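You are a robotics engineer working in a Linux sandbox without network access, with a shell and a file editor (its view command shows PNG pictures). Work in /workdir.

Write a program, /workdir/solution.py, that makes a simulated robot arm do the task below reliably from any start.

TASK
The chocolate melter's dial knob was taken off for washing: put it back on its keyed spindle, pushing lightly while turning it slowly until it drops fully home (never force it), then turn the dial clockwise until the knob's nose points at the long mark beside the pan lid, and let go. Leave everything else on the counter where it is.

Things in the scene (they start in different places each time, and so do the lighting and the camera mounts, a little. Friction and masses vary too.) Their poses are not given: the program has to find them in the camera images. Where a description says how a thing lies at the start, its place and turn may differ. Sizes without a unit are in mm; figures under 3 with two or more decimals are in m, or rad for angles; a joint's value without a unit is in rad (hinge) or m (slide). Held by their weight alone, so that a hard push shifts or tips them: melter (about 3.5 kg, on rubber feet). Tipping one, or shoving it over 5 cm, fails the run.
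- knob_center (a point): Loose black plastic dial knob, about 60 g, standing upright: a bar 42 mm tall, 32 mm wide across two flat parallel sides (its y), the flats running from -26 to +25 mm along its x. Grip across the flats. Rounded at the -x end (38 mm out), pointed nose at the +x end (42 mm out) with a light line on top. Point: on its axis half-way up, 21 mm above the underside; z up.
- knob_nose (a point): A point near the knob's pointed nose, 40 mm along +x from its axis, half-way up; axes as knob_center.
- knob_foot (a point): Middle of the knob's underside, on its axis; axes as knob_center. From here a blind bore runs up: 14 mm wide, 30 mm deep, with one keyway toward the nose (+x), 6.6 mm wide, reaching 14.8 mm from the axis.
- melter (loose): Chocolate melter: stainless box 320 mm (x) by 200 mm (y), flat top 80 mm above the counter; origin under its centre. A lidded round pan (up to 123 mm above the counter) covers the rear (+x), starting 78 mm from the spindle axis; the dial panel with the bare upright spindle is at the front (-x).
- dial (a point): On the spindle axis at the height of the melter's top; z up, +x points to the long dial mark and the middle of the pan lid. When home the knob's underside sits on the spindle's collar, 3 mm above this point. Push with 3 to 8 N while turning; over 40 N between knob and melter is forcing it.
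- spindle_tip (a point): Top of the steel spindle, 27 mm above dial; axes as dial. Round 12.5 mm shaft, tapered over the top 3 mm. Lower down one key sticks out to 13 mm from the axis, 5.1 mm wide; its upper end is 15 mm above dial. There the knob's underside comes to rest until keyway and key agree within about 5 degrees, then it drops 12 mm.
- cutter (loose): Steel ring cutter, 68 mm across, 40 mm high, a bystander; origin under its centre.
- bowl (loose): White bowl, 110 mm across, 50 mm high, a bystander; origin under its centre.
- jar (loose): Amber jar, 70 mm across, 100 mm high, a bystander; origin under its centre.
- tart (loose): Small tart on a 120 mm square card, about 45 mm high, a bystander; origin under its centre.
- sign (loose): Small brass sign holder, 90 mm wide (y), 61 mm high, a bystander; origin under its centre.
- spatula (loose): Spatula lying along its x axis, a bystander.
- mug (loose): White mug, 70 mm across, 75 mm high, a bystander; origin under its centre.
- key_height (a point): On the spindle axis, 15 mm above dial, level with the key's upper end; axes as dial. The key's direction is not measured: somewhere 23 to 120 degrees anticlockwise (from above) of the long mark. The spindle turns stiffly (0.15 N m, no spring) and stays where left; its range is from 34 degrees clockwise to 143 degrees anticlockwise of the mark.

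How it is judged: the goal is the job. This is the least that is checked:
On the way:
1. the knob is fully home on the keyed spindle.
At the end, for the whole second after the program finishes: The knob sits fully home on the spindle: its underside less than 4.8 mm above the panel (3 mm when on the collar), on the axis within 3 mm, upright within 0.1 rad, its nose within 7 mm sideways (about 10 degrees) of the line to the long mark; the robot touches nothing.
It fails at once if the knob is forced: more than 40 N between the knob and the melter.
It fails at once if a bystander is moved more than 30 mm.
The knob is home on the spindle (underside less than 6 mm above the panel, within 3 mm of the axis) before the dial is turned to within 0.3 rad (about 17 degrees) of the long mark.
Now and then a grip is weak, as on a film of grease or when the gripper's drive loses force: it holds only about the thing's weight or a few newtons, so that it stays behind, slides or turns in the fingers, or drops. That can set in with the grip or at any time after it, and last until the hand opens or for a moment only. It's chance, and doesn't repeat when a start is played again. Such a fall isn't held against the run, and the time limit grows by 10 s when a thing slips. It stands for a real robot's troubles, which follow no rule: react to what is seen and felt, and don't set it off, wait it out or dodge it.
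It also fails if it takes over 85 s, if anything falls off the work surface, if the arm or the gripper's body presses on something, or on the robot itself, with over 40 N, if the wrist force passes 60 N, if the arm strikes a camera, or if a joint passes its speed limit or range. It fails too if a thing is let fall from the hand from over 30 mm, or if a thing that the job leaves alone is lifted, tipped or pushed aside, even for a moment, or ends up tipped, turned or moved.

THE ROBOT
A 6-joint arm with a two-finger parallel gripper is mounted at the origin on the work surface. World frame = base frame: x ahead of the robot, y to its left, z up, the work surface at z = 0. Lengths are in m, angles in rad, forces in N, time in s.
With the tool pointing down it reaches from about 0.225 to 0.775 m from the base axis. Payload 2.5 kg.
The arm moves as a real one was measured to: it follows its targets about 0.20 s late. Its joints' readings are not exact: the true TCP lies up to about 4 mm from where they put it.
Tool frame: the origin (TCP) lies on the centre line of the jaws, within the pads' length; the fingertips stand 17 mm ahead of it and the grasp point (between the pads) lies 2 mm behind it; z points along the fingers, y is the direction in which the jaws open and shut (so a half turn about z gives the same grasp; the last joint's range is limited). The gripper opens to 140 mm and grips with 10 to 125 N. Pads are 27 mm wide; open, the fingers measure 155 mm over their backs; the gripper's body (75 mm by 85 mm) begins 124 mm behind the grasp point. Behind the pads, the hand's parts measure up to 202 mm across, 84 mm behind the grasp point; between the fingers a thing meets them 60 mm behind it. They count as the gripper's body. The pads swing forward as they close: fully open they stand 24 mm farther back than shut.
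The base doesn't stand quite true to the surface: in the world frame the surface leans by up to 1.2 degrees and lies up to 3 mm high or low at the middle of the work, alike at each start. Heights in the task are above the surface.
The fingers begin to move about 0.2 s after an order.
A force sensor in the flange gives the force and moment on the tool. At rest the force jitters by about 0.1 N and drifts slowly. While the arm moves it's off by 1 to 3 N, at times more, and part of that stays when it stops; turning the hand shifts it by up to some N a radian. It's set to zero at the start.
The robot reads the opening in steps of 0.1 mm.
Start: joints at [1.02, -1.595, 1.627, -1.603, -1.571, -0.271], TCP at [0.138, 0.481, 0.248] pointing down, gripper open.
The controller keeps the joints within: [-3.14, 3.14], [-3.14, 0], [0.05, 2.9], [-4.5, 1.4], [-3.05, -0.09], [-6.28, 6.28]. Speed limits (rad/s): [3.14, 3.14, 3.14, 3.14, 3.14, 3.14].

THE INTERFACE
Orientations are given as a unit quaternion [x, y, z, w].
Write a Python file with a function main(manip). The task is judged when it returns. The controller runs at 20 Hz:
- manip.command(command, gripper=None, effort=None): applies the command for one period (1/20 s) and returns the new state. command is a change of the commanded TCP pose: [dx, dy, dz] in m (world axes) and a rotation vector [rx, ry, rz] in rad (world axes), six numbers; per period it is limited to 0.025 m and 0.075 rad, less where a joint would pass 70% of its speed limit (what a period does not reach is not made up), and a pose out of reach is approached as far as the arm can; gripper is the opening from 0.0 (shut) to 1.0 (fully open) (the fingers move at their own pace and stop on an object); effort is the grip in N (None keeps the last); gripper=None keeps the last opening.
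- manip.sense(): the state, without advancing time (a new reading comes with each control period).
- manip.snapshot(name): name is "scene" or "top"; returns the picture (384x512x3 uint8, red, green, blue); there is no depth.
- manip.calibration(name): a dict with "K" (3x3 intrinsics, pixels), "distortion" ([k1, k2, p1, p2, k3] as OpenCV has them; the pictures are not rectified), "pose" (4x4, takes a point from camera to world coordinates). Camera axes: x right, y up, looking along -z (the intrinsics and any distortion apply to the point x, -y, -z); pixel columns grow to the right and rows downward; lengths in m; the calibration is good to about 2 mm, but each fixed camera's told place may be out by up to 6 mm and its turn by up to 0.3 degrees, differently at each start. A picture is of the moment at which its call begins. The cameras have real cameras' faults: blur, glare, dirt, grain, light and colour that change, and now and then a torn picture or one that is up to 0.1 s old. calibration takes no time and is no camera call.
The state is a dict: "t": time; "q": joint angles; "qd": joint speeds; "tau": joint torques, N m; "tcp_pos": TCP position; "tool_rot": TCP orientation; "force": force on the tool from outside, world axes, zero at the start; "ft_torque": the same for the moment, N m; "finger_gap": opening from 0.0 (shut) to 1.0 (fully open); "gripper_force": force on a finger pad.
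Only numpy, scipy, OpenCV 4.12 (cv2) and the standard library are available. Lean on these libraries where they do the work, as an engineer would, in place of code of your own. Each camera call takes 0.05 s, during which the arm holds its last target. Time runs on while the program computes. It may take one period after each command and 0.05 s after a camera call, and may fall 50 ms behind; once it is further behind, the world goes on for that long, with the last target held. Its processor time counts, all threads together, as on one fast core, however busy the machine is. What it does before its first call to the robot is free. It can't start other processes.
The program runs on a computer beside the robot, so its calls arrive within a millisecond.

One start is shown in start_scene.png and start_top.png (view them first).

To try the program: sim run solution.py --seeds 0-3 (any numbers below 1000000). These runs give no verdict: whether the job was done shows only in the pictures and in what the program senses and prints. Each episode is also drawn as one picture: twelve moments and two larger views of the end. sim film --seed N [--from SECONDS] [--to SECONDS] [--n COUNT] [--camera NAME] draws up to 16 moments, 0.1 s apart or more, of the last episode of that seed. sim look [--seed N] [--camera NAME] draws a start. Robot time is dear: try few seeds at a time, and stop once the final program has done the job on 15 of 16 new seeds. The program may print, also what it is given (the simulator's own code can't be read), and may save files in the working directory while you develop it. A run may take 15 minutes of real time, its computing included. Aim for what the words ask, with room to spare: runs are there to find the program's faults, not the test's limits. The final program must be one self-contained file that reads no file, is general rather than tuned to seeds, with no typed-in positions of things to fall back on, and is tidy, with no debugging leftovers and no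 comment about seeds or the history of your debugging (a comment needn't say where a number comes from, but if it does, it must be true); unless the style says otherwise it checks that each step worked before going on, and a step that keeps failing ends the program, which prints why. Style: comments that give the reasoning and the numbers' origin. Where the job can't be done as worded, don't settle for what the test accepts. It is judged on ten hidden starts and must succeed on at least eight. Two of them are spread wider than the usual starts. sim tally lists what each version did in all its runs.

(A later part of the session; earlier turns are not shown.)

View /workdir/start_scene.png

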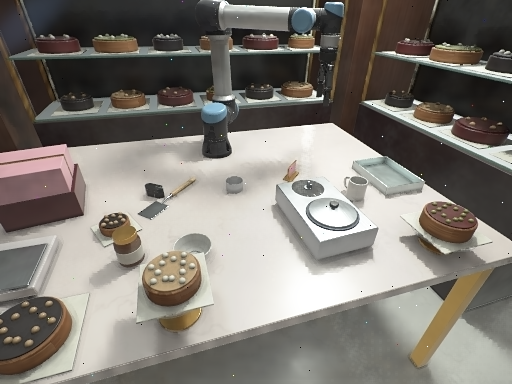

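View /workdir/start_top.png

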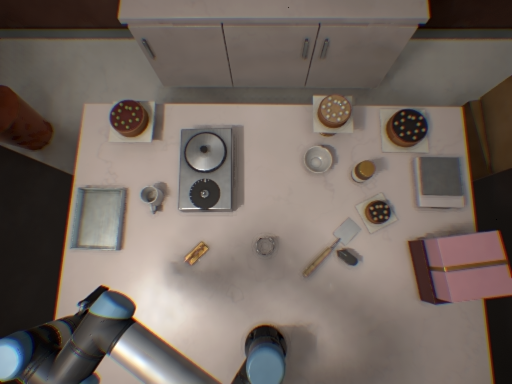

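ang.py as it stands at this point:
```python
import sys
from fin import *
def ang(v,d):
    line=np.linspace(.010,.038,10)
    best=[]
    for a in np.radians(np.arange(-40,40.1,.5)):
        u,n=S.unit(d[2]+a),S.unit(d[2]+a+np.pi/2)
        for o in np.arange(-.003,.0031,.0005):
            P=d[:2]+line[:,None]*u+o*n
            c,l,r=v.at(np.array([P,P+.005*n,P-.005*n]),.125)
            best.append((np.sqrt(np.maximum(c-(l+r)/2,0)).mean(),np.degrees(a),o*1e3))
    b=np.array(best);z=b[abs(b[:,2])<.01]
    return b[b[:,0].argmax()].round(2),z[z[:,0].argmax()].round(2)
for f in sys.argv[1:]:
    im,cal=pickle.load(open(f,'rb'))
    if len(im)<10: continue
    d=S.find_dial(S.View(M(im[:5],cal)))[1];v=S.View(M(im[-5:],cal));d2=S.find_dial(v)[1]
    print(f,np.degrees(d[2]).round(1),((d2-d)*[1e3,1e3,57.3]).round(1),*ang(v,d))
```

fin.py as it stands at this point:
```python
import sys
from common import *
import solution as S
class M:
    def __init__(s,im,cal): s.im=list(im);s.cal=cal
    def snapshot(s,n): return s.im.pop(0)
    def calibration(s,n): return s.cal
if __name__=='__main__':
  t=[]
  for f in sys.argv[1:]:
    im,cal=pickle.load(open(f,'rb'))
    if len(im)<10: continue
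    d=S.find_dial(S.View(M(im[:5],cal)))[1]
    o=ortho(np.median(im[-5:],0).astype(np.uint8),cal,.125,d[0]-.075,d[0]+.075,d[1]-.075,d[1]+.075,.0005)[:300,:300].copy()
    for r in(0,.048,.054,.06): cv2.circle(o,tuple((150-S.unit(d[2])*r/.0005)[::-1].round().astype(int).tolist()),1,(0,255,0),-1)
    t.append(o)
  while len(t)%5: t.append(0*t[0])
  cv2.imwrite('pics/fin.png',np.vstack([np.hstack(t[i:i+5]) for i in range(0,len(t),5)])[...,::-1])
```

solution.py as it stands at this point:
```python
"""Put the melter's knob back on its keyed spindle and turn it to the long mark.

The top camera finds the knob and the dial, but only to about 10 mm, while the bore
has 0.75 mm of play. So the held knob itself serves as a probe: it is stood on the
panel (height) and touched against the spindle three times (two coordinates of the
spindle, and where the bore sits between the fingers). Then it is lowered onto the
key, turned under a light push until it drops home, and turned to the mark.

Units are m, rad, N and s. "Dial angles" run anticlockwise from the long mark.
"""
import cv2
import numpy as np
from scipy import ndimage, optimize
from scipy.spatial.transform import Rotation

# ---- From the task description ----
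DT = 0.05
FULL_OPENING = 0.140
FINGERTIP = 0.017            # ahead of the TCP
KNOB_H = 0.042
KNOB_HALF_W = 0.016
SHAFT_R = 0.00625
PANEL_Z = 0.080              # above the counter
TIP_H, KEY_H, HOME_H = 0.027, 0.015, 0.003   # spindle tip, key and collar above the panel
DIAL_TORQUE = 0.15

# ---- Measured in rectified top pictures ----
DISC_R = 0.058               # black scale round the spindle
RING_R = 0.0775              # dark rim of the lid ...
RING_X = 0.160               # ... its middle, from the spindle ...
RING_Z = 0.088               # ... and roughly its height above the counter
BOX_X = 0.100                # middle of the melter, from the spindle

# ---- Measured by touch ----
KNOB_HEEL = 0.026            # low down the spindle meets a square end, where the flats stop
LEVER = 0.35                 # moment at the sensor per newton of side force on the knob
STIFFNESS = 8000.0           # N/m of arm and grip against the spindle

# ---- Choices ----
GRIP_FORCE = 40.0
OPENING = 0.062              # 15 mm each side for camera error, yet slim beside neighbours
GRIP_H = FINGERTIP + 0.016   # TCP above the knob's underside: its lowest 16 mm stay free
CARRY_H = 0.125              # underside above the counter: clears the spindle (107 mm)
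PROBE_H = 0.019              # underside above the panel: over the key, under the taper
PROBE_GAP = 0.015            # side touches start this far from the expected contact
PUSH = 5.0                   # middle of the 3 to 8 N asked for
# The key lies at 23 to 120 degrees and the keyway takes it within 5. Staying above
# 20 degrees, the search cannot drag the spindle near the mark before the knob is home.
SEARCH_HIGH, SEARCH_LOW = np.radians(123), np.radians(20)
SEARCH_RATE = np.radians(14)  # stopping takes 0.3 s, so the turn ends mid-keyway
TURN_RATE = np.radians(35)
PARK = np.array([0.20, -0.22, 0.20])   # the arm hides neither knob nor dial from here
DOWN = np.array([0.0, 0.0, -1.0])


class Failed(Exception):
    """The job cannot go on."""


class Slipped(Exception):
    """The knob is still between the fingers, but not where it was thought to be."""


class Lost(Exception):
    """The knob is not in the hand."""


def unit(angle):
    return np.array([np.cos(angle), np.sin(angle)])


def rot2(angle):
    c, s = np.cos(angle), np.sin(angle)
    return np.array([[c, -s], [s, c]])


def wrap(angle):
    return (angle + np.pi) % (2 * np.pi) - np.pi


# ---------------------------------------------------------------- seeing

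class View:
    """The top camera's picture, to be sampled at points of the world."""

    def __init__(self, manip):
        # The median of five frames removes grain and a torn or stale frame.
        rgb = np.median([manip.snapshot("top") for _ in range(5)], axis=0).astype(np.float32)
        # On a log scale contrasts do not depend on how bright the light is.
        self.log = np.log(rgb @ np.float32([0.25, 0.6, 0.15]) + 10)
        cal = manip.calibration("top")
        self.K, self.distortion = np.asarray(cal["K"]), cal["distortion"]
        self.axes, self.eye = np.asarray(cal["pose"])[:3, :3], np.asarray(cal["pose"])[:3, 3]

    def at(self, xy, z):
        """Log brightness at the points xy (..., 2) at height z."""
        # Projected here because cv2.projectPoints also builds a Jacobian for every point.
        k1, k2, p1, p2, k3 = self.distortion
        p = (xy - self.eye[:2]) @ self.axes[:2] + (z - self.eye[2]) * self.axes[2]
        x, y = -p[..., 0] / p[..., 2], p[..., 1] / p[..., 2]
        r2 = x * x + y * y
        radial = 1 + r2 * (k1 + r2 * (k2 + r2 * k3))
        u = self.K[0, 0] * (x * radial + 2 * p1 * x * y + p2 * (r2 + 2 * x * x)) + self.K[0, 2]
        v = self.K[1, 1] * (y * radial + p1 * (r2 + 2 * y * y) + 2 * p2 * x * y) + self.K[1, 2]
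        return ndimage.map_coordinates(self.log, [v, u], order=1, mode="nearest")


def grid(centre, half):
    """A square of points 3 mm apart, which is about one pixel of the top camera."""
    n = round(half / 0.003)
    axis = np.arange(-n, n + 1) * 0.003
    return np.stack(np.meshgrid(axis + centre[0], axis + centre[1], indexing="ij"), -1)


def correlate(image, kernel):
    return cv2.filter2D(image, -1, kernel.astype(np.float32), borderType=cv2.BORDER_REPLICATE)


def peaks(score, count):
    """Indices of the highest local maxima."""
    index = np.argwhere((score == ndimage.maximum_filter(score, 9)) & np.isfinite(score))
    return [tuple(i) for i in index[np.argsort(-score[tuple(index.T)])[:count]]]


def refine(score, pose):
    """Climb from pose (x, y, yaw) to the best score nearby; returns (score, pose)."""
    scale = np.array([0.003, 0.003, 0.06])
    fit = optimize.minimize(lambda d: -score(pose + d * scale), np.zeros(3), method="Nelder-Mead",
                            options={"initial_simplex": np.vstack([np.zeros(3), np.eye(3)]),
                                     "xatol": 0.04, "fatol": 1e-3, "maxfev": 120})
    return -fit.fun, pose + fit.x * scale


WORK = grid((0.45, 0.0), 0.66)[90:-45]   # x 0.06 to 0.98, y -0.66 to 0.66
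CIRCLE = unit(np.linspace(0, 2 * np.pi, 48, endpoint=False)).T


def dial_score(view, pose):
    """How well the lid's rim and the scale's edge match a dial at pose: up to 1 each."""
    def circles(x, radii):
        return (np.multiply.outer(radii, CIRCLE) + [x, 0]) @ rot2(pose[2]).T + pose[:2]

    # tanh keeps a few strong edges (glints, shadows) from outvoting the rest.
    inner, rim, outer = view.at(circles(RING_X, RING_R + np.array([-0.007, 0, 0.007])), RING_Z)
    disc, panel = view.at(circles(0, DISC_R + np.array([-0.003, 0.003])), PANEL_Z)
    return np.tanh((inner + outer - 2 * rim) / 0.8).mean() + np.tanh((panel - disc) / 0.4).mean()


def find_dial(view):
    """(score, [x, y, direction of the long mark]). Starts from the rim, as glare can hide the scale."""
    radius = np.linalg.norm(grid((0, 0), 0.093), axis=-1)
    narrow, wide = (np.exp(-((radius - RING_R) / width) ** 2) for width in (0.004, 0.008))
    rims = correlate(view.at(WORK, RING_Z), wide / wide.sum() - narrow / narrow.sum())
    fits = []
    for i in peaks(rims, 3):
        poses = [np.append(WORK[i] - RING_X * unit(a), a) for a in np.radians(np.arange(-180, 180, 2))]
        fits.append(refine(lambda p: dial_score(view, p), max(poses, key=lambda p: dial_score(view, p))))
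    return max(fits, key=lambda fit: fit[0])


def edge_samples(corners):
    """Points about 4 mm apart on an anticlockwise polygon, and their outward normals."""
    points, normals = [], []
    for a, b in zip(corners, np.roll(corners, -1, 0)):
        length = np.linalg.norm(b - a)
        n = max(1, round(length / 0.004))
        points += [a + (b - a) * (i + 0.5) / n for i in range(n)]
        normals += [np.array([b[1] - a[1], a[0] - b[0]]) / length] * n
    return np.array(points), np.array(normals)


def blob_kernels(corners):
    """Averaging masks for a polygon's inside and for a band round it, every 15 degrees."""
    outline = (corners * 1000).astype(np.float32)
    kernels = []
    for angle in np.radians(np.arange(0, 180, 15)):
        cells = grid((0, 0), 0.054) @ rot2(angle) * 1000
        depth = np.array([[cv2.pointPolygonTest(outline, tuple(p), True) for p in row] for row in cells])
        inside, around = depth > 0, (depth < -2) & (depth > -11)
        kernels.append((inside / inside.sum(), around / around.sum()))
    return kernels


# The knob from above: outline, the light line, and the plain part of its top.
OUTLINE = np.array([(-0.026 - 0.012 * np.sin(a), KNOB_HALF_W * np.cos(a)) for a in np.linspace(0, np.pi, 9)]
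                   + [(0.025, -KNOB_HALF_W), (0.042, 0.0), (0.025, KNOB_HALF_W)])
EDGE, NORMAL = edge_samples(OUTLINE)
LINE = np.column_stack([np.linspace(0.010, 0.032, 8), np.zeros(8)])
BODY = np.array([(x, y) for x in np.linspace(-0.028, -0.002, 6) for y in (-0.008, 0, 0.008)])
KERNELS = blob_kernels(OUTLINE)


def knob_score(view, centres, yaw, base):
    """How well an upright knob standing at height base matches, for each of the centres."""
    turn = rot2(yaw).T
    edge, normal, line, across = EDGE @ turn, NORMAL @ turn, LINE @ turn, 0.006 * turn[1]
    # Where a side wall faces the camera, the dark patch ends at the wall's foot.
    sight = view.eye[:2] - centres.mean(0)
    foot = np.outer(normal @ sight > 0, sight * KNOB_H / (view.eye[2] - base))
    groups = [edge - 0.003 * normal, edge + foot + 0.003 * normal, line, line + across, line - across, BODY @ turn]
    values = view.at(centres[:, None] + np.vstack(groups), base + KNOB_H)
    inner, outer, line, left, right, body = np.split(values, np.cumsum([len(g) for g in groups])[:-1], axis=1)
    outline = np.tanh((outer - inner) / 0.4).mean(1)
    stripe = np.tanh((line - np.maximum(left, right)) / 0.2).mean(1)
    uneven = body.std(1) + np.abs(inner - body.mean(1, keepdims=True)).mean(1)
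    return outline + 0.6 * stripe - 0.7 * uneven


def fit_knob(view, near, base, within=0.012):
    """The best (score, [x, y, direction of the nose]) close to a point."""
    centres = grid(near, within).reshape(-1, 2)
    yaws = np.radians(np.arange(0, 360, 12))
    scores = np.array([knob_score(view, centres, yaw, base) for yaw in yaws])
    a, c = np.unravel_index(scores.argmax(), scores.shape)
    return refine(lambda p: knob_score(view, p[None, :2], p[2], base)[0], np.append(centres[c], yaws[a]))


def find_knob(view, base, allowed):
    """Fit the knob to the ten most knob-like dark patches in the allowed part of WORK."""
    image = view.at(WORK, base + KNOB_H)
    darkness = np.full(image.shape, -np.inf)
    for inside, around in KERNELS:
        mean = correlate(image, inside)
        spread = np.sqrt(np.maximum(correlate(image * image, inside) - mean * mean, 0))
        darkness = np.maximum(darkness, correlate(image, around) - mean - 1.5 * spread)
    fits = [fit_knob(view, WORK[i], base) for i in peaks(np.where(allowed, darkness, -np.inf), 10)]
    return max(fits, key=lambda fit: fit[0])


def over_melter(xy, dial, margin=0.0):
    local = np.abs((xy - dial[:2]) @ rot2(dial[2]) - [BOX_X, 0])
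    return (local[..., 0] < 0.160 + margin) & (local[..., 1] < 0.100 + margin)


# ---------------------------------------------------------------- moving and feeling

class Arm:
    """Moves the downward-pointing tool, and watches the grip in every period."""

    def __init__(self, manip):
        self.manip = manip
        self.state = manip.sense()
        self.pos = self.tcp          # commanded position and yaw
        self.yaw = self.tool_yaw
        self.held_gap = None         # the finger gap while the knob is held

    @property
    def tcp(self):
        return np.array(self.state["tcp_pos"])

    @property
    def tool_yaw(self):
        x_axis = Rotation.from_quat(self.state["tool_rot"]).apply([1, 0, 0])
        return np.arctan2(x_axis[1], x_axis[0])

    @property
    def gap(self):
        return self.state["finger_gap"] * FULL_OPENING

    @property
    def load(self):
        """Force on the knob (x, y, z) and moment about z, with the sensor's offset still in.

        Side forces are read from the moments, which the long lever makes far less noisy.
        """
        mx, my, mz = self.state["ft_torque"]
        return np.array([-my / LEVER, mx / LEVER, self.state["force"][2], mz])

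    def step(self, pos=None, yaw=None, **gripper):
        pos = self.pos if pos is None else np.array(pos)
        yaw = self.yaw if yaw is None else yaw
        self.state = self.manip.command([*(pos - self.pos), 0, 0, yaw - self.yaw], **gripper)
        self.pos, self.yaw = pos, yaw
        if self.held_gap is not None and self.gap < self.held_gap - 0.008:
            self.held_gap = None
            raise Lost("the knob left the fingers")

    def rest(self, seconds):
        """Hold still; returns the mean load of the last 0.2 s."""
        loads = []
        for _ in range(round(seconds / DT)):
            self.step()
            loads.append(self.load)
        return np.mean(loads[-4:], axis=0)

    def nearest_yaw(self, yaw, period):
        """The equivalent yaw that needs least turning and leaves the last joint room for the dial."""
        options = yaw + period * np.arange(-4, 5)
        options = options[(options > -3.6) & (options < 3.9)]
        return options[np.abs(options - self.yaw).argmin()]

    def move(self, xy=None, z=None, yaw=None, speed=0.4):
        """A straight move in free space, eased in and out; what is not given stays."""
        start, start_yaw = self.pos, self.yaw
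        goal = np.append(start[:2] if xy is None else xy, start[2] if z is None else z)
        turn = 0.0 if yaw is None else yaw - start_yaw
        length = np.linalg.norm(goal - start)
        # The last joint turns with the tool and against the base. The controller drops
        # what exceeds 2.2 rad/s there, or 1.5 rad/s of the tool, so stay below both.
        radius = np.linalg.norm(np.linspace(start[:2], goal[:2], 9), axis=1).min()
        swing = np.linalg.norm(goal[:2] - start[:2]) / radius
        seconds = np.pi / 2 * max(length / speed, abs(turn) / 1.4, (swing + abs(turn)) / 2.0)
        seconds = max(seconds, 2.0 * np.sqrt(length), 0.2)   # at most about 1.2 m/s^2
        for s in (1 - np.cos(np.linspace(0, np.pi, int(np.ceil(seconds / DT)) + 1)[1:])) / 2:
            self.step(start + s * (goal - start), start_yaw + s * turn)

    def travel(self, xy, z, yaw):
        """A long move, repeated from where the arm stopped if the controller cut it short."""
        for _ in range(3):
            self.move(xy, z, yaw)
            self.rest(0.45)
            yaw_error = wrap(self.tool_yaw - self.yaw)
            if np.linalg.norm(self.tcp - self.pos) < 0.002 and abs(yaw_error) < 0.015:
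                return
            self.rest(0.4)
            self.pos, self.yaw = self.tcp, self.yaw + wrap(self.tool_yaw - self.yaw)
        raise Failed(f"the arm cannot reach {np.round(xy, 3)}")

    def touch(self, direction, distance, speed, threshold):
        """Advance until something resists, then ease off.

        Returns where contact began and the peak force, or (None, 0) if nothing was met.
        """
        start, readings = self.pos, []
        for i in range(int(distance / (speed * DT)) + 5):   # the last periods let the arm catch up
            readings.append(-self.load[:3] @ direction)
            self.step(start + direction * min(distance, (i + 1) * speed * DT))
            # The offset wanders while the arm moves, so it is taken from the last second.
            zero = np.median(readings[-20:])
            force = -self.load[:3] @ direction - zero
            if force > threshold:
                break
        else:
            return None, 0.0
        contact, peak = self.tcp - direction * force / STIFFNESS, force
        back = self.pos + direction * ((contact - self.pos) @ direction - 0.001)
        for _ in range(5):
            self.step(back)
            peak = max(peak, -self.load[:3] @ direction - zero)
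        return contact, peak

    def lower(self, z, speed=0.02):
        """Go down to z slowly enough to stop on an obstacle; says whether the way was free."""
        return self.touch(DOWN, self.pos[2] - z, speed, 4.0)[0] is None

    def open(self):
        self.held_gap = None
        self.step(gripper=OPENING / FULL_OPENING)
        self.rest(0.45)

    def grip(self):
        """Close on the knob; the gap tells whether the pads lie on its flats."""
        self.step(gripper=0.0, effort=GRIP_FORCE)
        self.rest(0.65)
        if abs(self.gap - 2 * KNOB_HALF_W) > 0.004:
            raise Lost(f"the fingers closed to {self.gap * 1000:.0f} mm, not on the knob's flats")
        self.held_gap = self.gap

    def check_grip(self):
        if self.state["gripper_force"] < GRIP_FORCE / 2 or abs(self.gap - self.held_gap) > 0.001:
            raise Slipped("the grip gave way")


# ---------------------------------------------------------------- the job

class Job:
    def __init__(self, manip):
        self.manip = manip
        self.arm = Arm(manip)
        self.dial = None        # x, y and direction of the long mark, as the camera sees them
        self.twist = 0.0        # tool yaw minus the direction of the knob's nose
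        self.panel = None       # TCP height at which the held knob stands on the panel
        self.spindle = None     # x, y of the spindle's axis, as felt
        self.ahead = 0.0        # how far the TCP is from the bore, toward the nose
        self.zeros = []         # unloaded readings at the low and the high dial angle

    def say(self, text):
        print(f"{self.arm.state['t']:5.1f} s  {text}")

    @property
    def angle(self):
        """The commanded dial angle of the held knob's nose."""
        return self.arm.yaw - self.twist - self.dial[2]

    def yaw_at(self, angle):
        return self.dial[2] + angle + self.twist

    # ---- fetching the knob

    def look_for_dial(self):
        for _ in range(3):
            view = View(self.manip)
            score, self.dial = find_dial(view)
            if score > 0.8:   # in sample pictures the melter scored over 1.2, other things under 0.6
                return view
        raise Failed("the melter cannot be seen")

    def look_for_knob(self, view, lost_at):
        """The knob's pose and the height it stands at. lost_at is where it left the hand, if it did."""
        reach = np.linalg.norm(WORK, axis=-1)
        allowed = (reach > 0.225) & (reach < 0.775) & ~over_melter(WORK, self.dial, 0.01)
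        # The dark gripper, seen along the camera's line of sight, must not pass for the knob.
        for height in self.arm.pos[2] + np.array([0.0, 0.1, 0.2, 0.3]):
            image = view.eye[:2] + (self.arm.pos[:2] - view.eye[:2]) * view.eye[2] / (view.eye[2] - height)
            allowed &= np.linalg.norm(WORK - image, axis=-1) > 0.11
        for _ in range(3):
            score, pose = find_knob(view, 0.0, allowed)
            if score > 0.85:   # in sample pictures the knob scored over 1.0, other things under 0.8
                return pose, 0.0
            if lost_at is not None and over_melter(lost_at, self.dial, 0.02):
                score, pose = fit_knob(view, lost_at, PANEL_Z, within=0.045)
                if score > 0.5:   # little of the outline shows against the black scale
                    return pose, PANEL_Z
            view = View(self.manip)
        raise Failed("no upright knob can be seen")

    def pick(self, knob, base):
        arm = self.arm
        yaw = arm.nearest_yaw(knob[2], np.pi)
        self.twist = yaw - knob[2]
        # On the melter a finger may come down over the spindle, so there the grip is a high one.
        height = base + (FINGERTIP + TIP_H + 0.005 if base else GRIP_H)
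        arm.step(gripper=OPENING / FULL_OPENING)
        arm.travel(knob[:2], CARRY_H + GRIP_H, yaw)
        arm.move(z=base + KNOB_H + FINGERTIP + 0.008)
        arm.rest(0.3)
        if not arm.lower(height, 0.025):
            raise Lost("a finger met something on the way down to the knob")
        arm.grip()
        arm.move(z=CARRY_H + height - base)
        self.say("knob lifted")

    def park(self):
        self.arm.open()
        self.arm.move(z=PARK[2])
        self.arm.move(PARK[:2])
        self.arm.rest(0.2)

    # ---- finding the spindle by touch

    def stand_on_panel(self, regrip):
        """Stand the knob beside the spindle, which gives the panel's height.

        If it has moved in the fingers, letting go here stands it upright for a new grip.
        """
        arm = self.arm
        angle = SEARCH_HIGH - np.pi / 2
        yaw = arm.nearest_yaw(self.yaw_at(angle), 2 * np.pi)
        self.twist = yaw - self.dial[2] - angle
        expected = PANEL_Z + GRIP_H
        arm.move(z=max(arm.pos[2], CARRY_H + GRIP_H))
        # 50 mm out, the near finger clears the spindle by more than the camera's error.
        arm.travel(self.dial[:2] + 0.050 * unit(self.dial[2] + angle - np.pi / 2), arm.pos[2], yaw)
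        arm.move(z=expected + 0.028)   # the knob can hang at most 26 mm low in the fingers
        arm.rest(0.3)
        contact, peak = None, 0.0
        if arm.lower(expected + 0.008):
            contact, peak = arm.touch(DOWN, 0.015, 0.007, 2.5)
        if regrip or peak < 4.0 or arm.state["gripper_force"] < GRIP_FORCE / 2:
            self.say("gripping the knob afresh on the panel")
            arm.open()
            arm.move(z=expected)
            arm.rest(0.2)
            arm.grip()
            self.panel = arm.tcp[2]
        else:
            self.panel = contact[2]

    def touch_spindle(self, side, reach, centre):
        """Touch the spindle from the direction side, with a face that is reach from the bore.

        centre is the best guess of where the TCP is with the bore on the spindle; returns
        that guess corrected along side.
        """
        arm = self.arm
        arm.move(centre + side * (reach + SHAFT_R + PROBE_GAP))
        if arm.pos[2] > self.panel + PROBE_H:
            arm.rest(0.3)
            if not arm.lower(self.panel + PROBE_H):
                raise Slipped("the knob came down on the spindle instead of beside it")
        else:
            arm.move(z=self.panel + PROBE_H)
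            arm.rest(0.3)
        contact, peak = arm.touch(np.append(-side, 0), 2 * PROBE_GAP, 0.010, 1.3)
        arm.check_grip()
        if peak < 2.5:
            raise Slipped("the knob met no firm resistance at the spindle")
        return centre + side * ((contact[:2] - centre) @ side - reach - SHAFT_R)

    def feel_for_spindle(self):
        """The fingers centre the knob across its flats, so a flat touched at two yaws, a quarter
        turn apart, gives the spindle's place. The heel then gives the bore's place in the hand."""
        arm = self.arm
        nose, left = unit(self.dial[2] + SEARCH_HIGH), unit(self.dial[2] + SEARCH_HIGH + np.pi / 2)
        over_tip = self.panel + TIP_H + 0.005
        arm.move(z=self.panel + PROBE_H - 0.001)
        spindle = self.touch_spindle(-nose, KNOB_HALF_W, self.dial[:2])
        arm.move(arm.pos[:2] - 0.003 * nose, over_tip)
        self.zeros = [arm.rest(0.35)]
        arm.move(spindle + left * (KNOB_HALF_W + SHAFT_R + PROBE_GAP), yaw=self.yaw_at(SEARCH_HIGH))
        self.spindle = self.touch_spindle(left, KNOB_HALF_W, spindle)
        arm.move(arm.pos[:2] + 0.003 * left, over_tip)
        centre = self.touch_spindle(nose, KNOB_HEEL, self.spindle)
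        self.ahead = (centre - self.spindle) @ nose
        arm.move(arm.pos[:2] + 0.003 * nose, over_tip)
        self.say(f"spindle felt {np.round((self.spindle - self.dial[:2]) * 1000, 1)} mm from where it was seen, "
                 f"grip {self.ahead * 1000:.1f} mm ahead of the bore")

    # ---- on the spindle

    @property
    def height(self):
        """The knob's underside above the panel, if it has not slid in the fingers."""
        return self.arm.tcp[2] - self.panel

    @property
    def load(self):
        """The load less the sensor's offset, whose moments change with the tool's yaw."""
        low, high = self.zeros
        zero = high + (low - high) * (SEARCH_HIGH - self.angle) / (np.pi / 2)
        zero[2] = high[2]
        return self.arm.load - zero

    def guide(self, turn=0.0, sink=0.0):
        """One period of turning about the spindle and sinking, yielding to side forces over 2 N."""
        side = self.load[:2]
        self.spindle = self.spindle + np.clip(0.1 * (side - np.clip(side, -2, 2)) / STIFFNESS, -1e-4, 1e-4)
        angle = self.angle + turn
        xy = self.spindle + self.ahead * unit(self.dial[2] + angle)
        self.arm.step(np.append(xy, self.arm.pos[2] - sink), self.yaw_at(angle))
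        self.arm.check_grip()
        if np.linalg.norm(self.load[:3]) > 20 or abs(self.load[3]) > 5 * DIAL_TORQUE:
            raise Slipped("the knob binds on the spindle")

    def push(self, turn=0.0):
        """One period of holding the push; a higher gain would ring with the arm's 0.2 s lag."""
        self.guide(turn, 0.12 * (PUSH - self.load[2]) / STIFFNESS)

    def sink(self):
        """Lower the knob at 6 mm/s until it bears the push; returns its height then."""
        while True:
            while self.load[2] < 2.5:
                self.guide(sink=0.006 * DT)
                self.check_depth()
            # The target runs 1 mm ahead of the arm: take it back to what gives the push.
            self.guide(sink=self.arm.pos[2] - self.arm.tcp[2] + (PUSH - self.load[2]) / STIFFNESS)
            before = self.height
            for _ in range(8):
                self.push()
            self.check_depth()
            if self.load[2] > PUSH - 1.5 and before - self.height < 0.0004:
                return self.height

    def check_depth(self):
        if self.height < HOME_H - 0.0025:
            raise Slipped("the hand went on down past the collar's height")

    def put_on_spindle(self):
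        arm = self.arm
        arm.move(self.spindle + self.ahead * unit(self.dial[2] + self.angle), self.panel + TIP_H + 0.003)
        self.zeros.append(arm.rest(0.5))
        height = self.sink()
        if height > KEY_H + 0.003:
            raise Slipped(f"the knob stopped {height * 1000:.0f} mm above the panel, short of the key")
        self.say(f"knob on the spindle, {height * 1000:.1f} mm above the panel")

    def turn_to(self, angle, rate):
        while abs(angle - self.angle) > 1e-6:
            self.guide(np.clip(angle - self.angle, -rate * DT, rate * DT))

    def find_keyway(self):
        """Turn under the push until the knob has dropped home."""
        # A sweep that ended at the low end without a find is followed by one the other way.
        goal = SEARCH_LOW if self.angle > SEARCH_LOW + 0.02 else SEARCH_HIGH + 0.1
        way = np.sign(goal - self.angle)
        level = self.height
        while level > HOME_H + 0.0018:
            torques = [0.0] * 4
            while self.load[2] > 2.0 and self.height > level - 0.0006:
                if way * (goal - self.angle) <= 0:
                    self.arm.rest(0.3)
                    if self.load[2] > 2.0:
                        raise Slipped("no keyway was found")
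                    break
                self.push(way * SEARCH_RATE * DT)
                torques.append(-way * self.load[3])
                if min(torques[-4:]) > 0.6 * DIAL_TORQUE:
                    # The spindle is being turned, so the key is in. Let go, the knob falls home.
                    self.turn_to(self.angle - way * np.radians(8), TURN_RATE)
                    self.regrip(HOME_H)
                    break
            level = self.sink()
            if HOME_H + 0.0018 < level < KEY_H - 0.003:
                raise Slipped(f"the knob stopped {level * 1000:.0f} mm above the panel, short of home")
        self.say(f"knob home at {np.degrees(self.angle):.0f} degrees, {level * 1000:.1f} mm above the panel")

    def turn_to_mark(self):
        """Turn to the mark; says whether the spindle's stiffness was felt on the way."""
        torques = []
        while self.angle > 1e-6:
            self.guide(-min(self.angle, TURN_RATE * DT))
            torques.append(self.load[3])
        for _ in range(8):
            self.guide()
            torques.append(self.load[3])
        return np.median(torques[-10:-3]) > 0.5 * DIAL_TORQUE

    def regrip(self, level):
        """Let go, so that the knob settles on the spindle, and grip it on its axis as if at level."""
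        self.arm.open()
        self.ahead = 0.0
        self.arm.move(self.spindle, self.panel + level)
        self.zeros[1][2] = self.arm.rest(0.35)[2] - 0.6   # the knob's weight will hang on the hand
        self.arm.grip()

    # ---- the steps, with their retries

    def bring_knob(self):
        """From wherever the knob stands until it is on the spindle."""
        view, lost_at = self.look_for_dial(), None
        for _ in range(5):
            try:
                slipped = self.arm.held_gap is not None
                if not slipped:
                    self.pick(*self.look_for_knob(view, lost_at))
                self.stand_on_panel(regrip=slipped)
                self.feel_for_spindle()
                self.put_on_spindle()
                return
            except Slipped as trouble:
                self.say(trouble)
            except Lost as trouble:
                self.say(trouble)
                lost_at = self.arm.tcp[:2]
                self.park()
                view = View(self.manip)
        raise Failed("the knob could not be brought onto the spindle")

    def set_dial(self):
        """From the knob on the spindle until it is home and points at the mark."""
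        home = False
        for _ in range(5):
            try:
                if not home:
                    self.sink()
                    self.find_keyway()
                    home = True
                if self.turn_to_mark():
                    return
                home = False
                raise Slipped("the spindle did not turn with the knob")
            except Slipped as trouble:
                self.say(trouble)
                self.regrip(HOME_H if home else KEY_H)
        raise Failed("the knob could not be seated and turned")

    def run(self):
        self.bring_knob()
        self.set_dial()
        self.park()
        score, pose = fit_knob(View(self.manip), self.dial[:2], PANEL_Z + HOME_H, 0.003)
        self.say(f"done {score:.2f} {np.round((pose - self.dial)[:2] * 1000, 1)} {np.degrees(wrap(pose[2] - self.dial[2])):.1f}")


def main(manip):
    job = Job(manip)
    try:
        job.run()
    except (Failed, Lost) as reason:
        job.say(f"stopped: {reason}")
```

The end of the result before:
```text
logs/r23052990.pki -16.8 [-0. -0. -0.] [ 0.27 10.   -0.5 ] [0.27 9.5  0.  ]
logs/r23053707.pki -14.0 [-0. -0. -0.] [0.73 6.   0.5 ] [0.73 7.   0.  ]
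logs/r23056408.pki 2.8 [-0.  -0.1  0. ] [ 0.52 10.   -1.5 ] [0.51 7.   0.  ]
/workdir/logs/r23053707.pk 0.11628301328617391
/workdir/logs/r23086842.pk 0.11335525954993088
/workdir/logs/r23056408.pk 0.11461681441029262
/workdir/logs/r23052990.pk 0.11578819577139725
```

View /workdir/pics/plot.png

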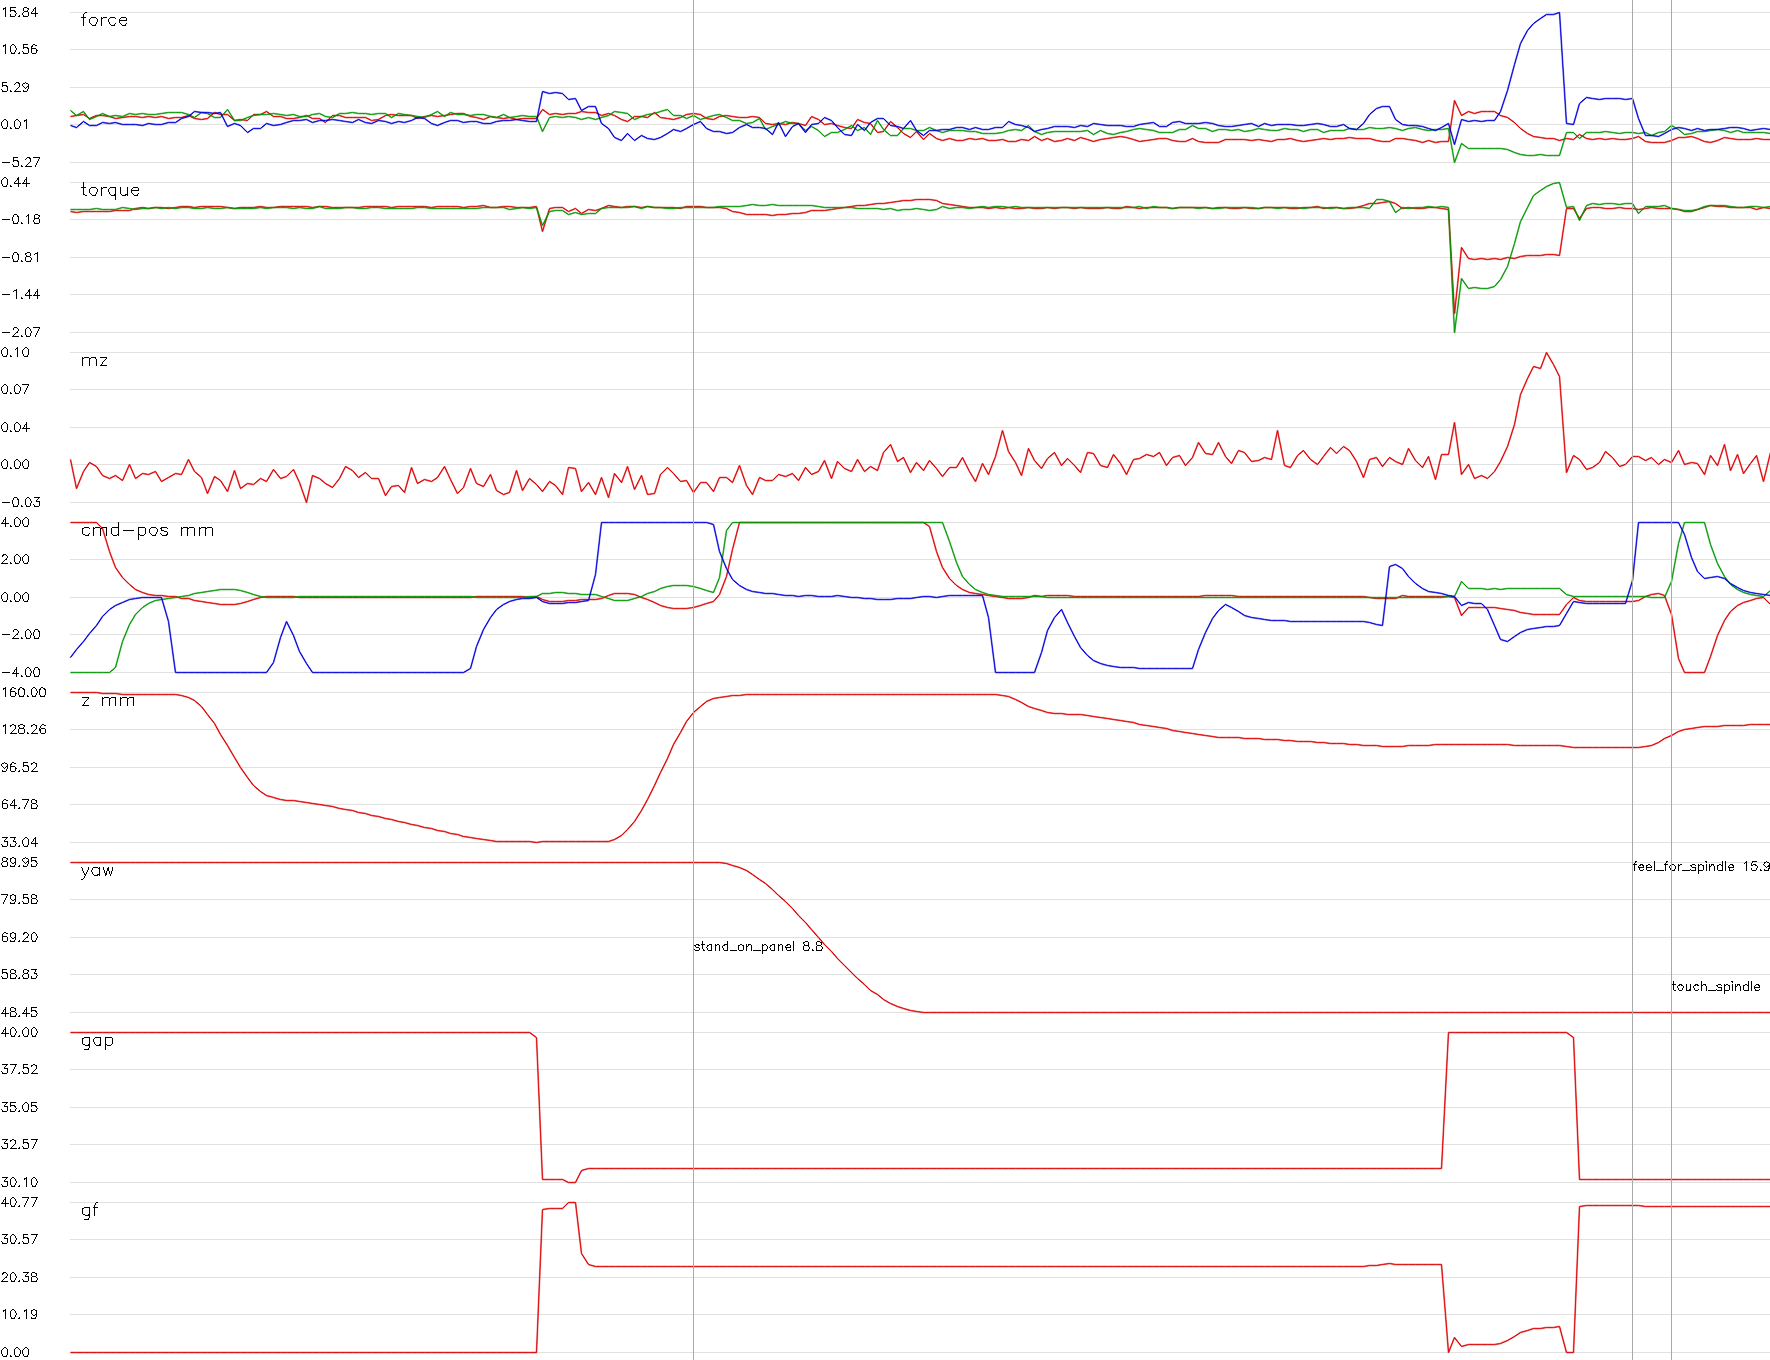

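```bash
cd /workdir; python3 - <<'E'
s=open('solution.py').read()
def rep(a,b):
    global s
    assert s.count(a)==1,a
    s=s.replace(a,b)
def between(a,b,new):
    global s
    i=s.index(a);j=s.index(b,i);s=s[:i]+new+s[j:]
rep("TURN_RATE = np.radians(35)\n","TURN_RATE = np.radians(30)\n")
rep("STIFFNESS = 8000.0           # N/m of arm and grip against the spindle\n","""STIFFNESS = 8000.0           # N/m of arm and grip against the spindle
KEY_PLAY = np.radians(8)     # from the keyway centred on the key until the spindle turns
""")
rep("def over_melter(",'''def line_angle(view, dial):
    """(score, dial angle) of the light line of a knob on the spindle. Its outline is black on black."""
    angles = np.radians(np.arange(-45, 150, 0.5))
    turns = np.array([rot2(dial[2] + angle).T for angle in angles])
    line, left, right = (view.at(dial[:2] + (LINE + [0, y]) @ turns, PANEL_Z + HOME_H + KNOB_H)
                         for y in (0, 0.005, -0.005))
    # The root lets the whole line count, not just a glint on it.
    scores = np.sqrt(np.maximum(line - (left + right) / 2, 0)).mean(1)
    return scores.max(), angles[scores.argmax()]


def over_melter(''')
rep('''    def open(self):
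        self.held_gap = None
        self.step(gripper=OPENING / FULL_OPENING)''','''    def open(self, width=OPENING):
        self.held_gap = None
        self.step(gripper=width / FULL_OPENING)''')
between("    def check_grip","\n\n# ------",'''    @property
    def grip_is_firm(self):
        """A failing drive shows in the pad force, a knob turning in the fingers in the gap."""
        return self.state["gripper_force"] > 0.75 * GRIP_FORCE and abs(self.gap - self.held_gap) < 0.001

    def check_grip(self):
        if not self.grip_is_firm:
            raise Slipped("the grip gave way")
''')
rep("        self.zeros = []  ","        self.picked_yaw = 0.0   # direction of the nose when the knob was picked up\n        self.zeros = []  ")
between("        arm.step(gripper=OPENING / FULL_OPENING)\n        arm.travel","    def park",'''        self.come_down_on(knob[:2], yaw, base + KNOB_H, height)
        for _ in range(3):
            arm.grip()
            arm.move(z=height + 0.005)
            arm.rest(0.2)
            if arm.grip_is_firm:
                arm.move(z=CARRY_H + height - base)
                self.say("knob lifted")
                return
            self.say("the grip is weak: gripping afresh")
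            arm.lower(height)
            arm.open()
        raise Failed("the gripper does not hold")

    def come_down_on(self, xy, yaw, top, height):
        """Bring the open fingers down to either side of a knob whose top is at top."""
        arm = self.arm
        arm.step(gripper=OPENING / FULL_OPENING)
        arm.travel(xy, max(CARRY_H + GRIP_H, top + FINGERTIP + 0.030), yaw)
        arm.move(z=top + FINGERTIP + 0.008)
        arm.rest(0.3)
        if not arm.lower(height, 0.025):
            raise Lost("a finger met something on the way down to the knob")

''')
rep("        self.twist = yaw - knob[2]\n","        self.twist, self.picked_yaw = yaw - knob[2], knob[2]\n")
rep('''        self.arm.open()
        self.arm.move(z=PARK[2])''','''        self.arm.open(RELEASE)
        self.arm.move(z=PARK[2])''')
rep("GRIP_H = FINGERTIP","RELEASE = 0.044              # just frees the knob, and keeps the fingers off the spindle\nGRIP_H = FINGERTIP")
rep("# 50 mm out","# 55 mm out");rep("0.050 * unit","0.055 * unit")
rep('arm.state["gripper_force"] < GRIP_FORCE / 2:\n            self.say("gripping the knob afresh on the panel")\n            arm.open()','not arm.grip_is_firm:\n            self.say("gripping the knob afresh on the panel")\n            arm.open(RELEASE)')
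between("    def touch_spindle","    # ---- on the spindle",'''    def touch_spindle(self, side, reach, centre, gap=PROBE_GAP):
        """Touch the spindle from the direction side, with a face that is reach from the bore.

        centre is the best guess of where the TCP is with the bore on the spindle; returns
        that guess corrected along side. Ends with the knob above the spindle's tip.
        """
        arm = self.arm
        inward = np.append(-side, 0)
        arm.move(centre + side * (reach + SHAFT_R + gap))
        arm.rest(0.25)
        if arm.pos[2] > self.panel + PROBE_H and not arm.lower(self.panel + PROBE_H):
            raise Slipped("the knob came down on the spindle instead of beside it")
        contact, peak = arm.touch(inward, 2 * gap + 0.005, 0.010, 1.3)
        arm.check_grip()
        if peak < 2.5:
            raise Slipped("the knob met no firm resistance at the spindle")
        # A knob that has slid down in the fingers would ram the tip: start across it slowly.
        arm.move(contact[:2] + 0.001 * side, self.panel + TIP_H + 0.004)
        arm.rest(0.25)
        if arm.touch(inward, 0.005, 0.020, 1.3)[0] is not None:
            raise Slipped("the knob hangs too low to pass over the spindle")
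        return centre + side * ((contact[:2] - centre) @ side - reach - SHAFT_R)

    def feel_for_spindle(self, slipped):
        """Find the spindle's place, and the bore's place in the hand.

        The fingers centre the knob across its flats, so a flat touched at two yaws a quarter
        turn apart gives the spindle. Both touches come from sides where the key cannot be.
        """
        arm = self.arm
        nose, left = unit(self.dial[2] + SEARCH_HIGH), unit(self.dial[2] + SEARCH_HIGH + np.pi / 2)
        arm.move(z=self.panel + PROBE_H)
        spindle = self.touch_spindle(-nose, KNOB_HALF_W, self.dial[:2])
        self.zeros = [arm.load]
        arm.move(spindle + left * (KNOB_HALF_W + SHAFT_R + PROBE_GAP), yaw=self.yaw_at(SEARCH_HIGH))
        self.spindle = self.touch_spindle(left, KNOB_HALF_W, spindle)
        # The camera's error at the dial was much the same at the knob; a slip adds to it.
        guess = self.spindle + nose * ((self.dial[:2] - self.spindle) @ unit(self.picked_yaw))
        centre = self.touch_spindle(nose, KNOB_HEEL, guess, 0.022 if slipped else 0.012)
        self.ahead = (centre - self.spindle) @ nose
        self.say(f"spindle felt {np.round((self.spindle - self.dial[:2]) * 1000, 1)} mm from where it was seen, "
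                 f"grip {self.ahead * 1000:.1f} mm ahead of the bore GUESS {(guess-self.spindle)@nose*1000:.1f} {self.panel:.4f}")

''')
rep('''        """Stand the knob beside the spindle, which gives the panel's height.

        If it has moved in the fingers, letting go here stands it upright for a new grip.
''','''        """Stand the knob beside the spindle, which gives the panel's height.

        If it has moved in the fingers, letting go here stands it upright for a new grip.
        Says whether that was done.
''')
rep('''            self.panel = arm.tcp[2]
        else:
            self.panel = contact[2]
''','''            self.panel = arm.tcp[2]
            return True
        self.panel = contact[2]
        return False
''')
between('''        """The load less the sensor''',"    def guide",'''        """The load less the sensor's offset, with the moment taken about the spindle.

        The offset of the moments changes with the tool's yaw. Interpolating it is good enough
        for side forces; the dial's small torque is only ever judged by how it changes.
        """
        low, high = self.zeros
        zero = high + (low - high) * (SEARCH_HIGH - self.angle) / (np.pi / 2)
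        zero[2] = high[2]
        load = self.arm.load - zero
        load[3] += self.ahead * unit(self.dial[2] + self.angle + np.pi / 2) @ load[:2]
        return load

''')
between("        height = self.sink()\n        if height > KEY_H","    def regrip",'''        try:
            if self.sink() > KEY_H + 0.003:
                raise Slipped("the knob stopped short of the key")
        except Slipped as trouble:
            if self.height > TIP_H - 0.007:   # not far enough on to stay there by itself
                raise
            self.say(trouble)
            self.regrip(KEY_H)
        self.say("knob on the spindle")

    def turn_to(self, angle, rate):
        """Turn and come to rest; returns the torque then."""
        while abs(angle - self.angle) > 1e-6:
            self.guide(np.clip(angle - self.angle, -rate * DT, rate * DT))
        torques = []
        for _ in range(8):
            self.guide()
            torques.append(self.load[3])
        return np.mean(torques[-4:])

    def sweep(self, goal):
        """Turn toward goal under the push until the knob gives way; says whether it did."""
        way, level = np.sign(goal - self.angle), self.height
        torques = [-way * self.load[3]] * 24
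        for _ in range(int(abs(goal - self.angle) / (SEARCH_RATE * DT)) + 6):
            self.push(np.clip(goal - self.angle, -SEARCH_RATE * DT, SEARCH_RATE * DT))
            if self.load[2] < 2.0 or self.height < level - 0.0006:
                return True
            torques.append(-way * self.load[3])
            if min(torques[-3:]) - np.median(torques[-24:-14]) > 0.6 * DIAL_TORQUE:
                self.say("the spindle turns, so the key is in: letting the knob fall home")
                self.turn_to(self.angle - way * KEY_PLAY, SEARCH_RATE)
                self.regrip(HOME_H)
                return True
        return False

    def seat(self):
        """Turn the knob under the push until it has dropped home."""
        # From the low end the search runs back up, a little past where it began.
        goal = SEARCH_LOW if self.angle > SEARCH_LOW + 0.02 else SEARCH_HIGH + 0.1
        level = self.height if self.load[2] > PUSH - 1.5 else self.sink()
        while level > HOME_H + 0.0018:
            if level < KEY_H - 0.003:
                raise Slipped(f"the knob stopped {level * 1000:.0f} mm above the panel, short of home")
            if not self.sweep(goal):
                raise Slipped("no keyway was found")
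            level = self.sink()
        self.say(f"knob home at {np.degrees(self.angle):.0f} degrees, {level * 1000:.1f} mm above the panel")

    def turn_to_mark(self):
        """Turn the nose to the mark; says whether the spindle was felt to turn with it.

        Let go while it bears on the key, the knob springs back across the key's play. So the
        turn goes past the mark by that play and returns, leaving the key free in the keyway.
        """
        self.guide(sink=-PUSH / STIFFNESS)
        loaded = self.turn_to(-KEY_PLAY, TURN_RATE)
        return loaded - self.turn_to(0.0, SEARCH_RATE) > 0.5 * DIAL_TORQUE

''')
between("    def bring_knob","def main",'''    def bring_knob(self, view, lost_at):
        """From wherever the knob stands until it is on the spindle."""
        self.pick(*self.look_for_knob(view, lost_at))
        for attempt in range(3):
            try:
                self.feel_for_spindle(self.stand_on_panel(regrip=attempt > 0))
                self.put_on_spindle()
                return
            except Slipped as trouble:
                self.say(trouble)
        raise Failed("the knob does not go onto the spindle")

    def set_dial(self, home=False, keyed=False):
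        """From the knob held on the spindle until it is home and points at the mark.

        Sliding fingers can feel like the drop, so being home only counts (keyed) once the
        spindle has also been felt to turn.
        """
        for _ in range(5):
            try:
                if not home:
                    self.seat()
                    home = True
                if self.turn_to_mark() or keyed:
                    return
                home = False
                raise Slipped("the spindle did not turn with the knob")
            except Slipped as trouble:
                self.say(trouble)
                self.regrip(HOME_H if home else KEY_H)
        raise Failed("the knob could not be seated and turned")

    def check_dial(self):
        """Let go and look at the knob's line; turn the dial again if it is off the mark."""
        for corrections_left in (2, 1, 0):
            self.park()
            score, angle = line_angle(View(self.manip), self.dial)
            if score < 0.15:   # seen lines scored 0.27 or more, even in glare
                self.say("done by feel; the camera cannot make out the knob's line")
                return
            self.say(f"the knob's line is {np.degrees(angle):.1f} degrees from the mark SCORE {score:.2f}")
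            if abs(angle) < np.radians(6):   # 10 are allowed, and the camera errs by about 3
                self.say("done")
                return
            if not corrections_left or self.arm.state["t"] > 70:   # a correction takes about 13 s
                raise Failed("the dial is not on the mark")
            self.ahead = 0.0
            self.come_down_on(self.spindle, self.yaw_at(angle), self.panel - GRIP_H + HOME_H + KNOB_H,
                              self.panel + HOME_H)
            self.arm.grip()
            self.set_dial(home=True, keyed=True)

    def run(self):
        view, lost_at = self.look_for_dial(), None
        for _ in range(4):
            try:
                self.bring_knob(view, lost_at)
                self.set_dial()
                break
            except Lost as trouble:
                self.say(trouble)
                lost_at = self.arm.tcp[:2]
                self.park()
                view = View(self.manip)
        else:
            raise Failed("the knob keeps getting lost")
        self.check_dial()


''')
open('solution.py','w').write(s)
E
mkdir -p old; mv logs/* old; cat solution.py harness.txt > dev.py; sim run dev.py --seeds 0-3; python3 ang.py logs/*.pki; python3 fin.py logs/*.pki
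```

View /workdir/pics/fin.png

```text
seed 0: ran (45.82 s, 0.67 s of it while the program computed)
  peaks (forces smoothed over 0.04 s; joint_speed as a share of its limit): {'wrist_N': 6.9, 'joint_speed': 0.42}
  printed:
      8.9 s  knob lifted
     27.0 s  spindle felt [-4.5 -3.5] mm from where it was seen, grip 5.0 mm ahead of the bore GUESS 4.9 0.1157
     31.5 s  knob on the spindle
     35.7 s  knob home at 106 degrees, 3.1 mm above the panel
     44.3 s  the knob's line is -0.5 degrees from the mark SCORE 0.31
     44.3 s  done
    logs/r23264156.pk
seed 1: ran (47.31 s, 0.66 s of it while the program computed)
  peaks (forces smoothed over 0.04 s; joint_speed as a share of its limit): {'wrist_N': 6.71, 'joint_speed': 0.45}
  printed:
      9.1 s  knob lifted
     26.7 s  spindle felt [  5.4 -11.5] mm from where it was seen, grip 14.6 mm ahead of the bore GUESS 11.5 0.1155
     31.2 s  knob on the spindle
     38.8 s  knob home at 57 degrees, 2.9 mm above the panel
     45.8 s  the knob's line is 0.0 degrees from the mark SCORE 0.59
     45.8 s  done
    logs/r23266268.pk
seed 2: ran (47.08 s, 0.68 s of it while the program computed)
  peaks (forces smoothed over 0.04 s; joint_speed as a share of its limit): {'wrist_N': 5.9, 'joint_speed': 0.42}
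  printed:
      8.9 s  knob lifted
     27.3 s  spindle felt [-7.  -3.9] mm from where it was seen, grip 5.5 mm ahead of the bore GUESS 6.0 0.1162
     31.8 s  knob on the spindle
     37.5 s  knob home at 85 degrees, 3.1 mm above the panel
     45.5 s  the knob's line is 0.5 degrees from the mark SCORE 0.75
     45.5 s  done
    logs/r23265252.pk
seed 3: ran (49.58 s, 0.68 s of it while the program computed)
  peaks (forces smoothed over 0.04 s; joint_speed as a share of its limit): {'wrist_N': 6.12, 'joint_speed': 0.43}
  printed:
      8.9 s  knob lifted
     28.0 s  spindle felt [-0.9  0.8] mm from where it was seen, grip 2.3 mm ahead of the bore GUESS 1.1 0.1147
     32.5 s  knob on the spindle
     41.8 s  knob home at 35 degrees, 3.1 mm above the panel
     48.0 s  the knob's line is 2.5 degrees from the mark SCORE 0.17
     48.0 s  done
    logs/r23265810.pk
seed 0 drawn, picture: /workdir/pics/film_28_0.png
seed 1 drawn, picture: /workdir/pics/film_28_1.png
seed 2 drawn, picture: /workdir/pics/film_28_2.png
seed 3 drawn, picture: /workdir/pics/film_28_3.png
4 run
logs/r23264156.pki -16.8 [-0.  0. -0.] [ 0.31  0.   -0.5 ] [ 0.3 -1.   0. ]
logs/r23265252.pki -14.0 [-0.  -0.1  0. ] [ 0.67  4.5  -1.5 ] [0.66 1.5  0.  ]
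logs/r23265810.pki 2.8 [-0.  -0.3  0.1] [ 0.21 -4.    3.  ] [0.2 1.5 0. ]
logs/r23266268.pki 15.4 [ 0.  -0.1  0.1] [ 0.61  1.   -0.5 ] [0.61 0.   0.  ]
```

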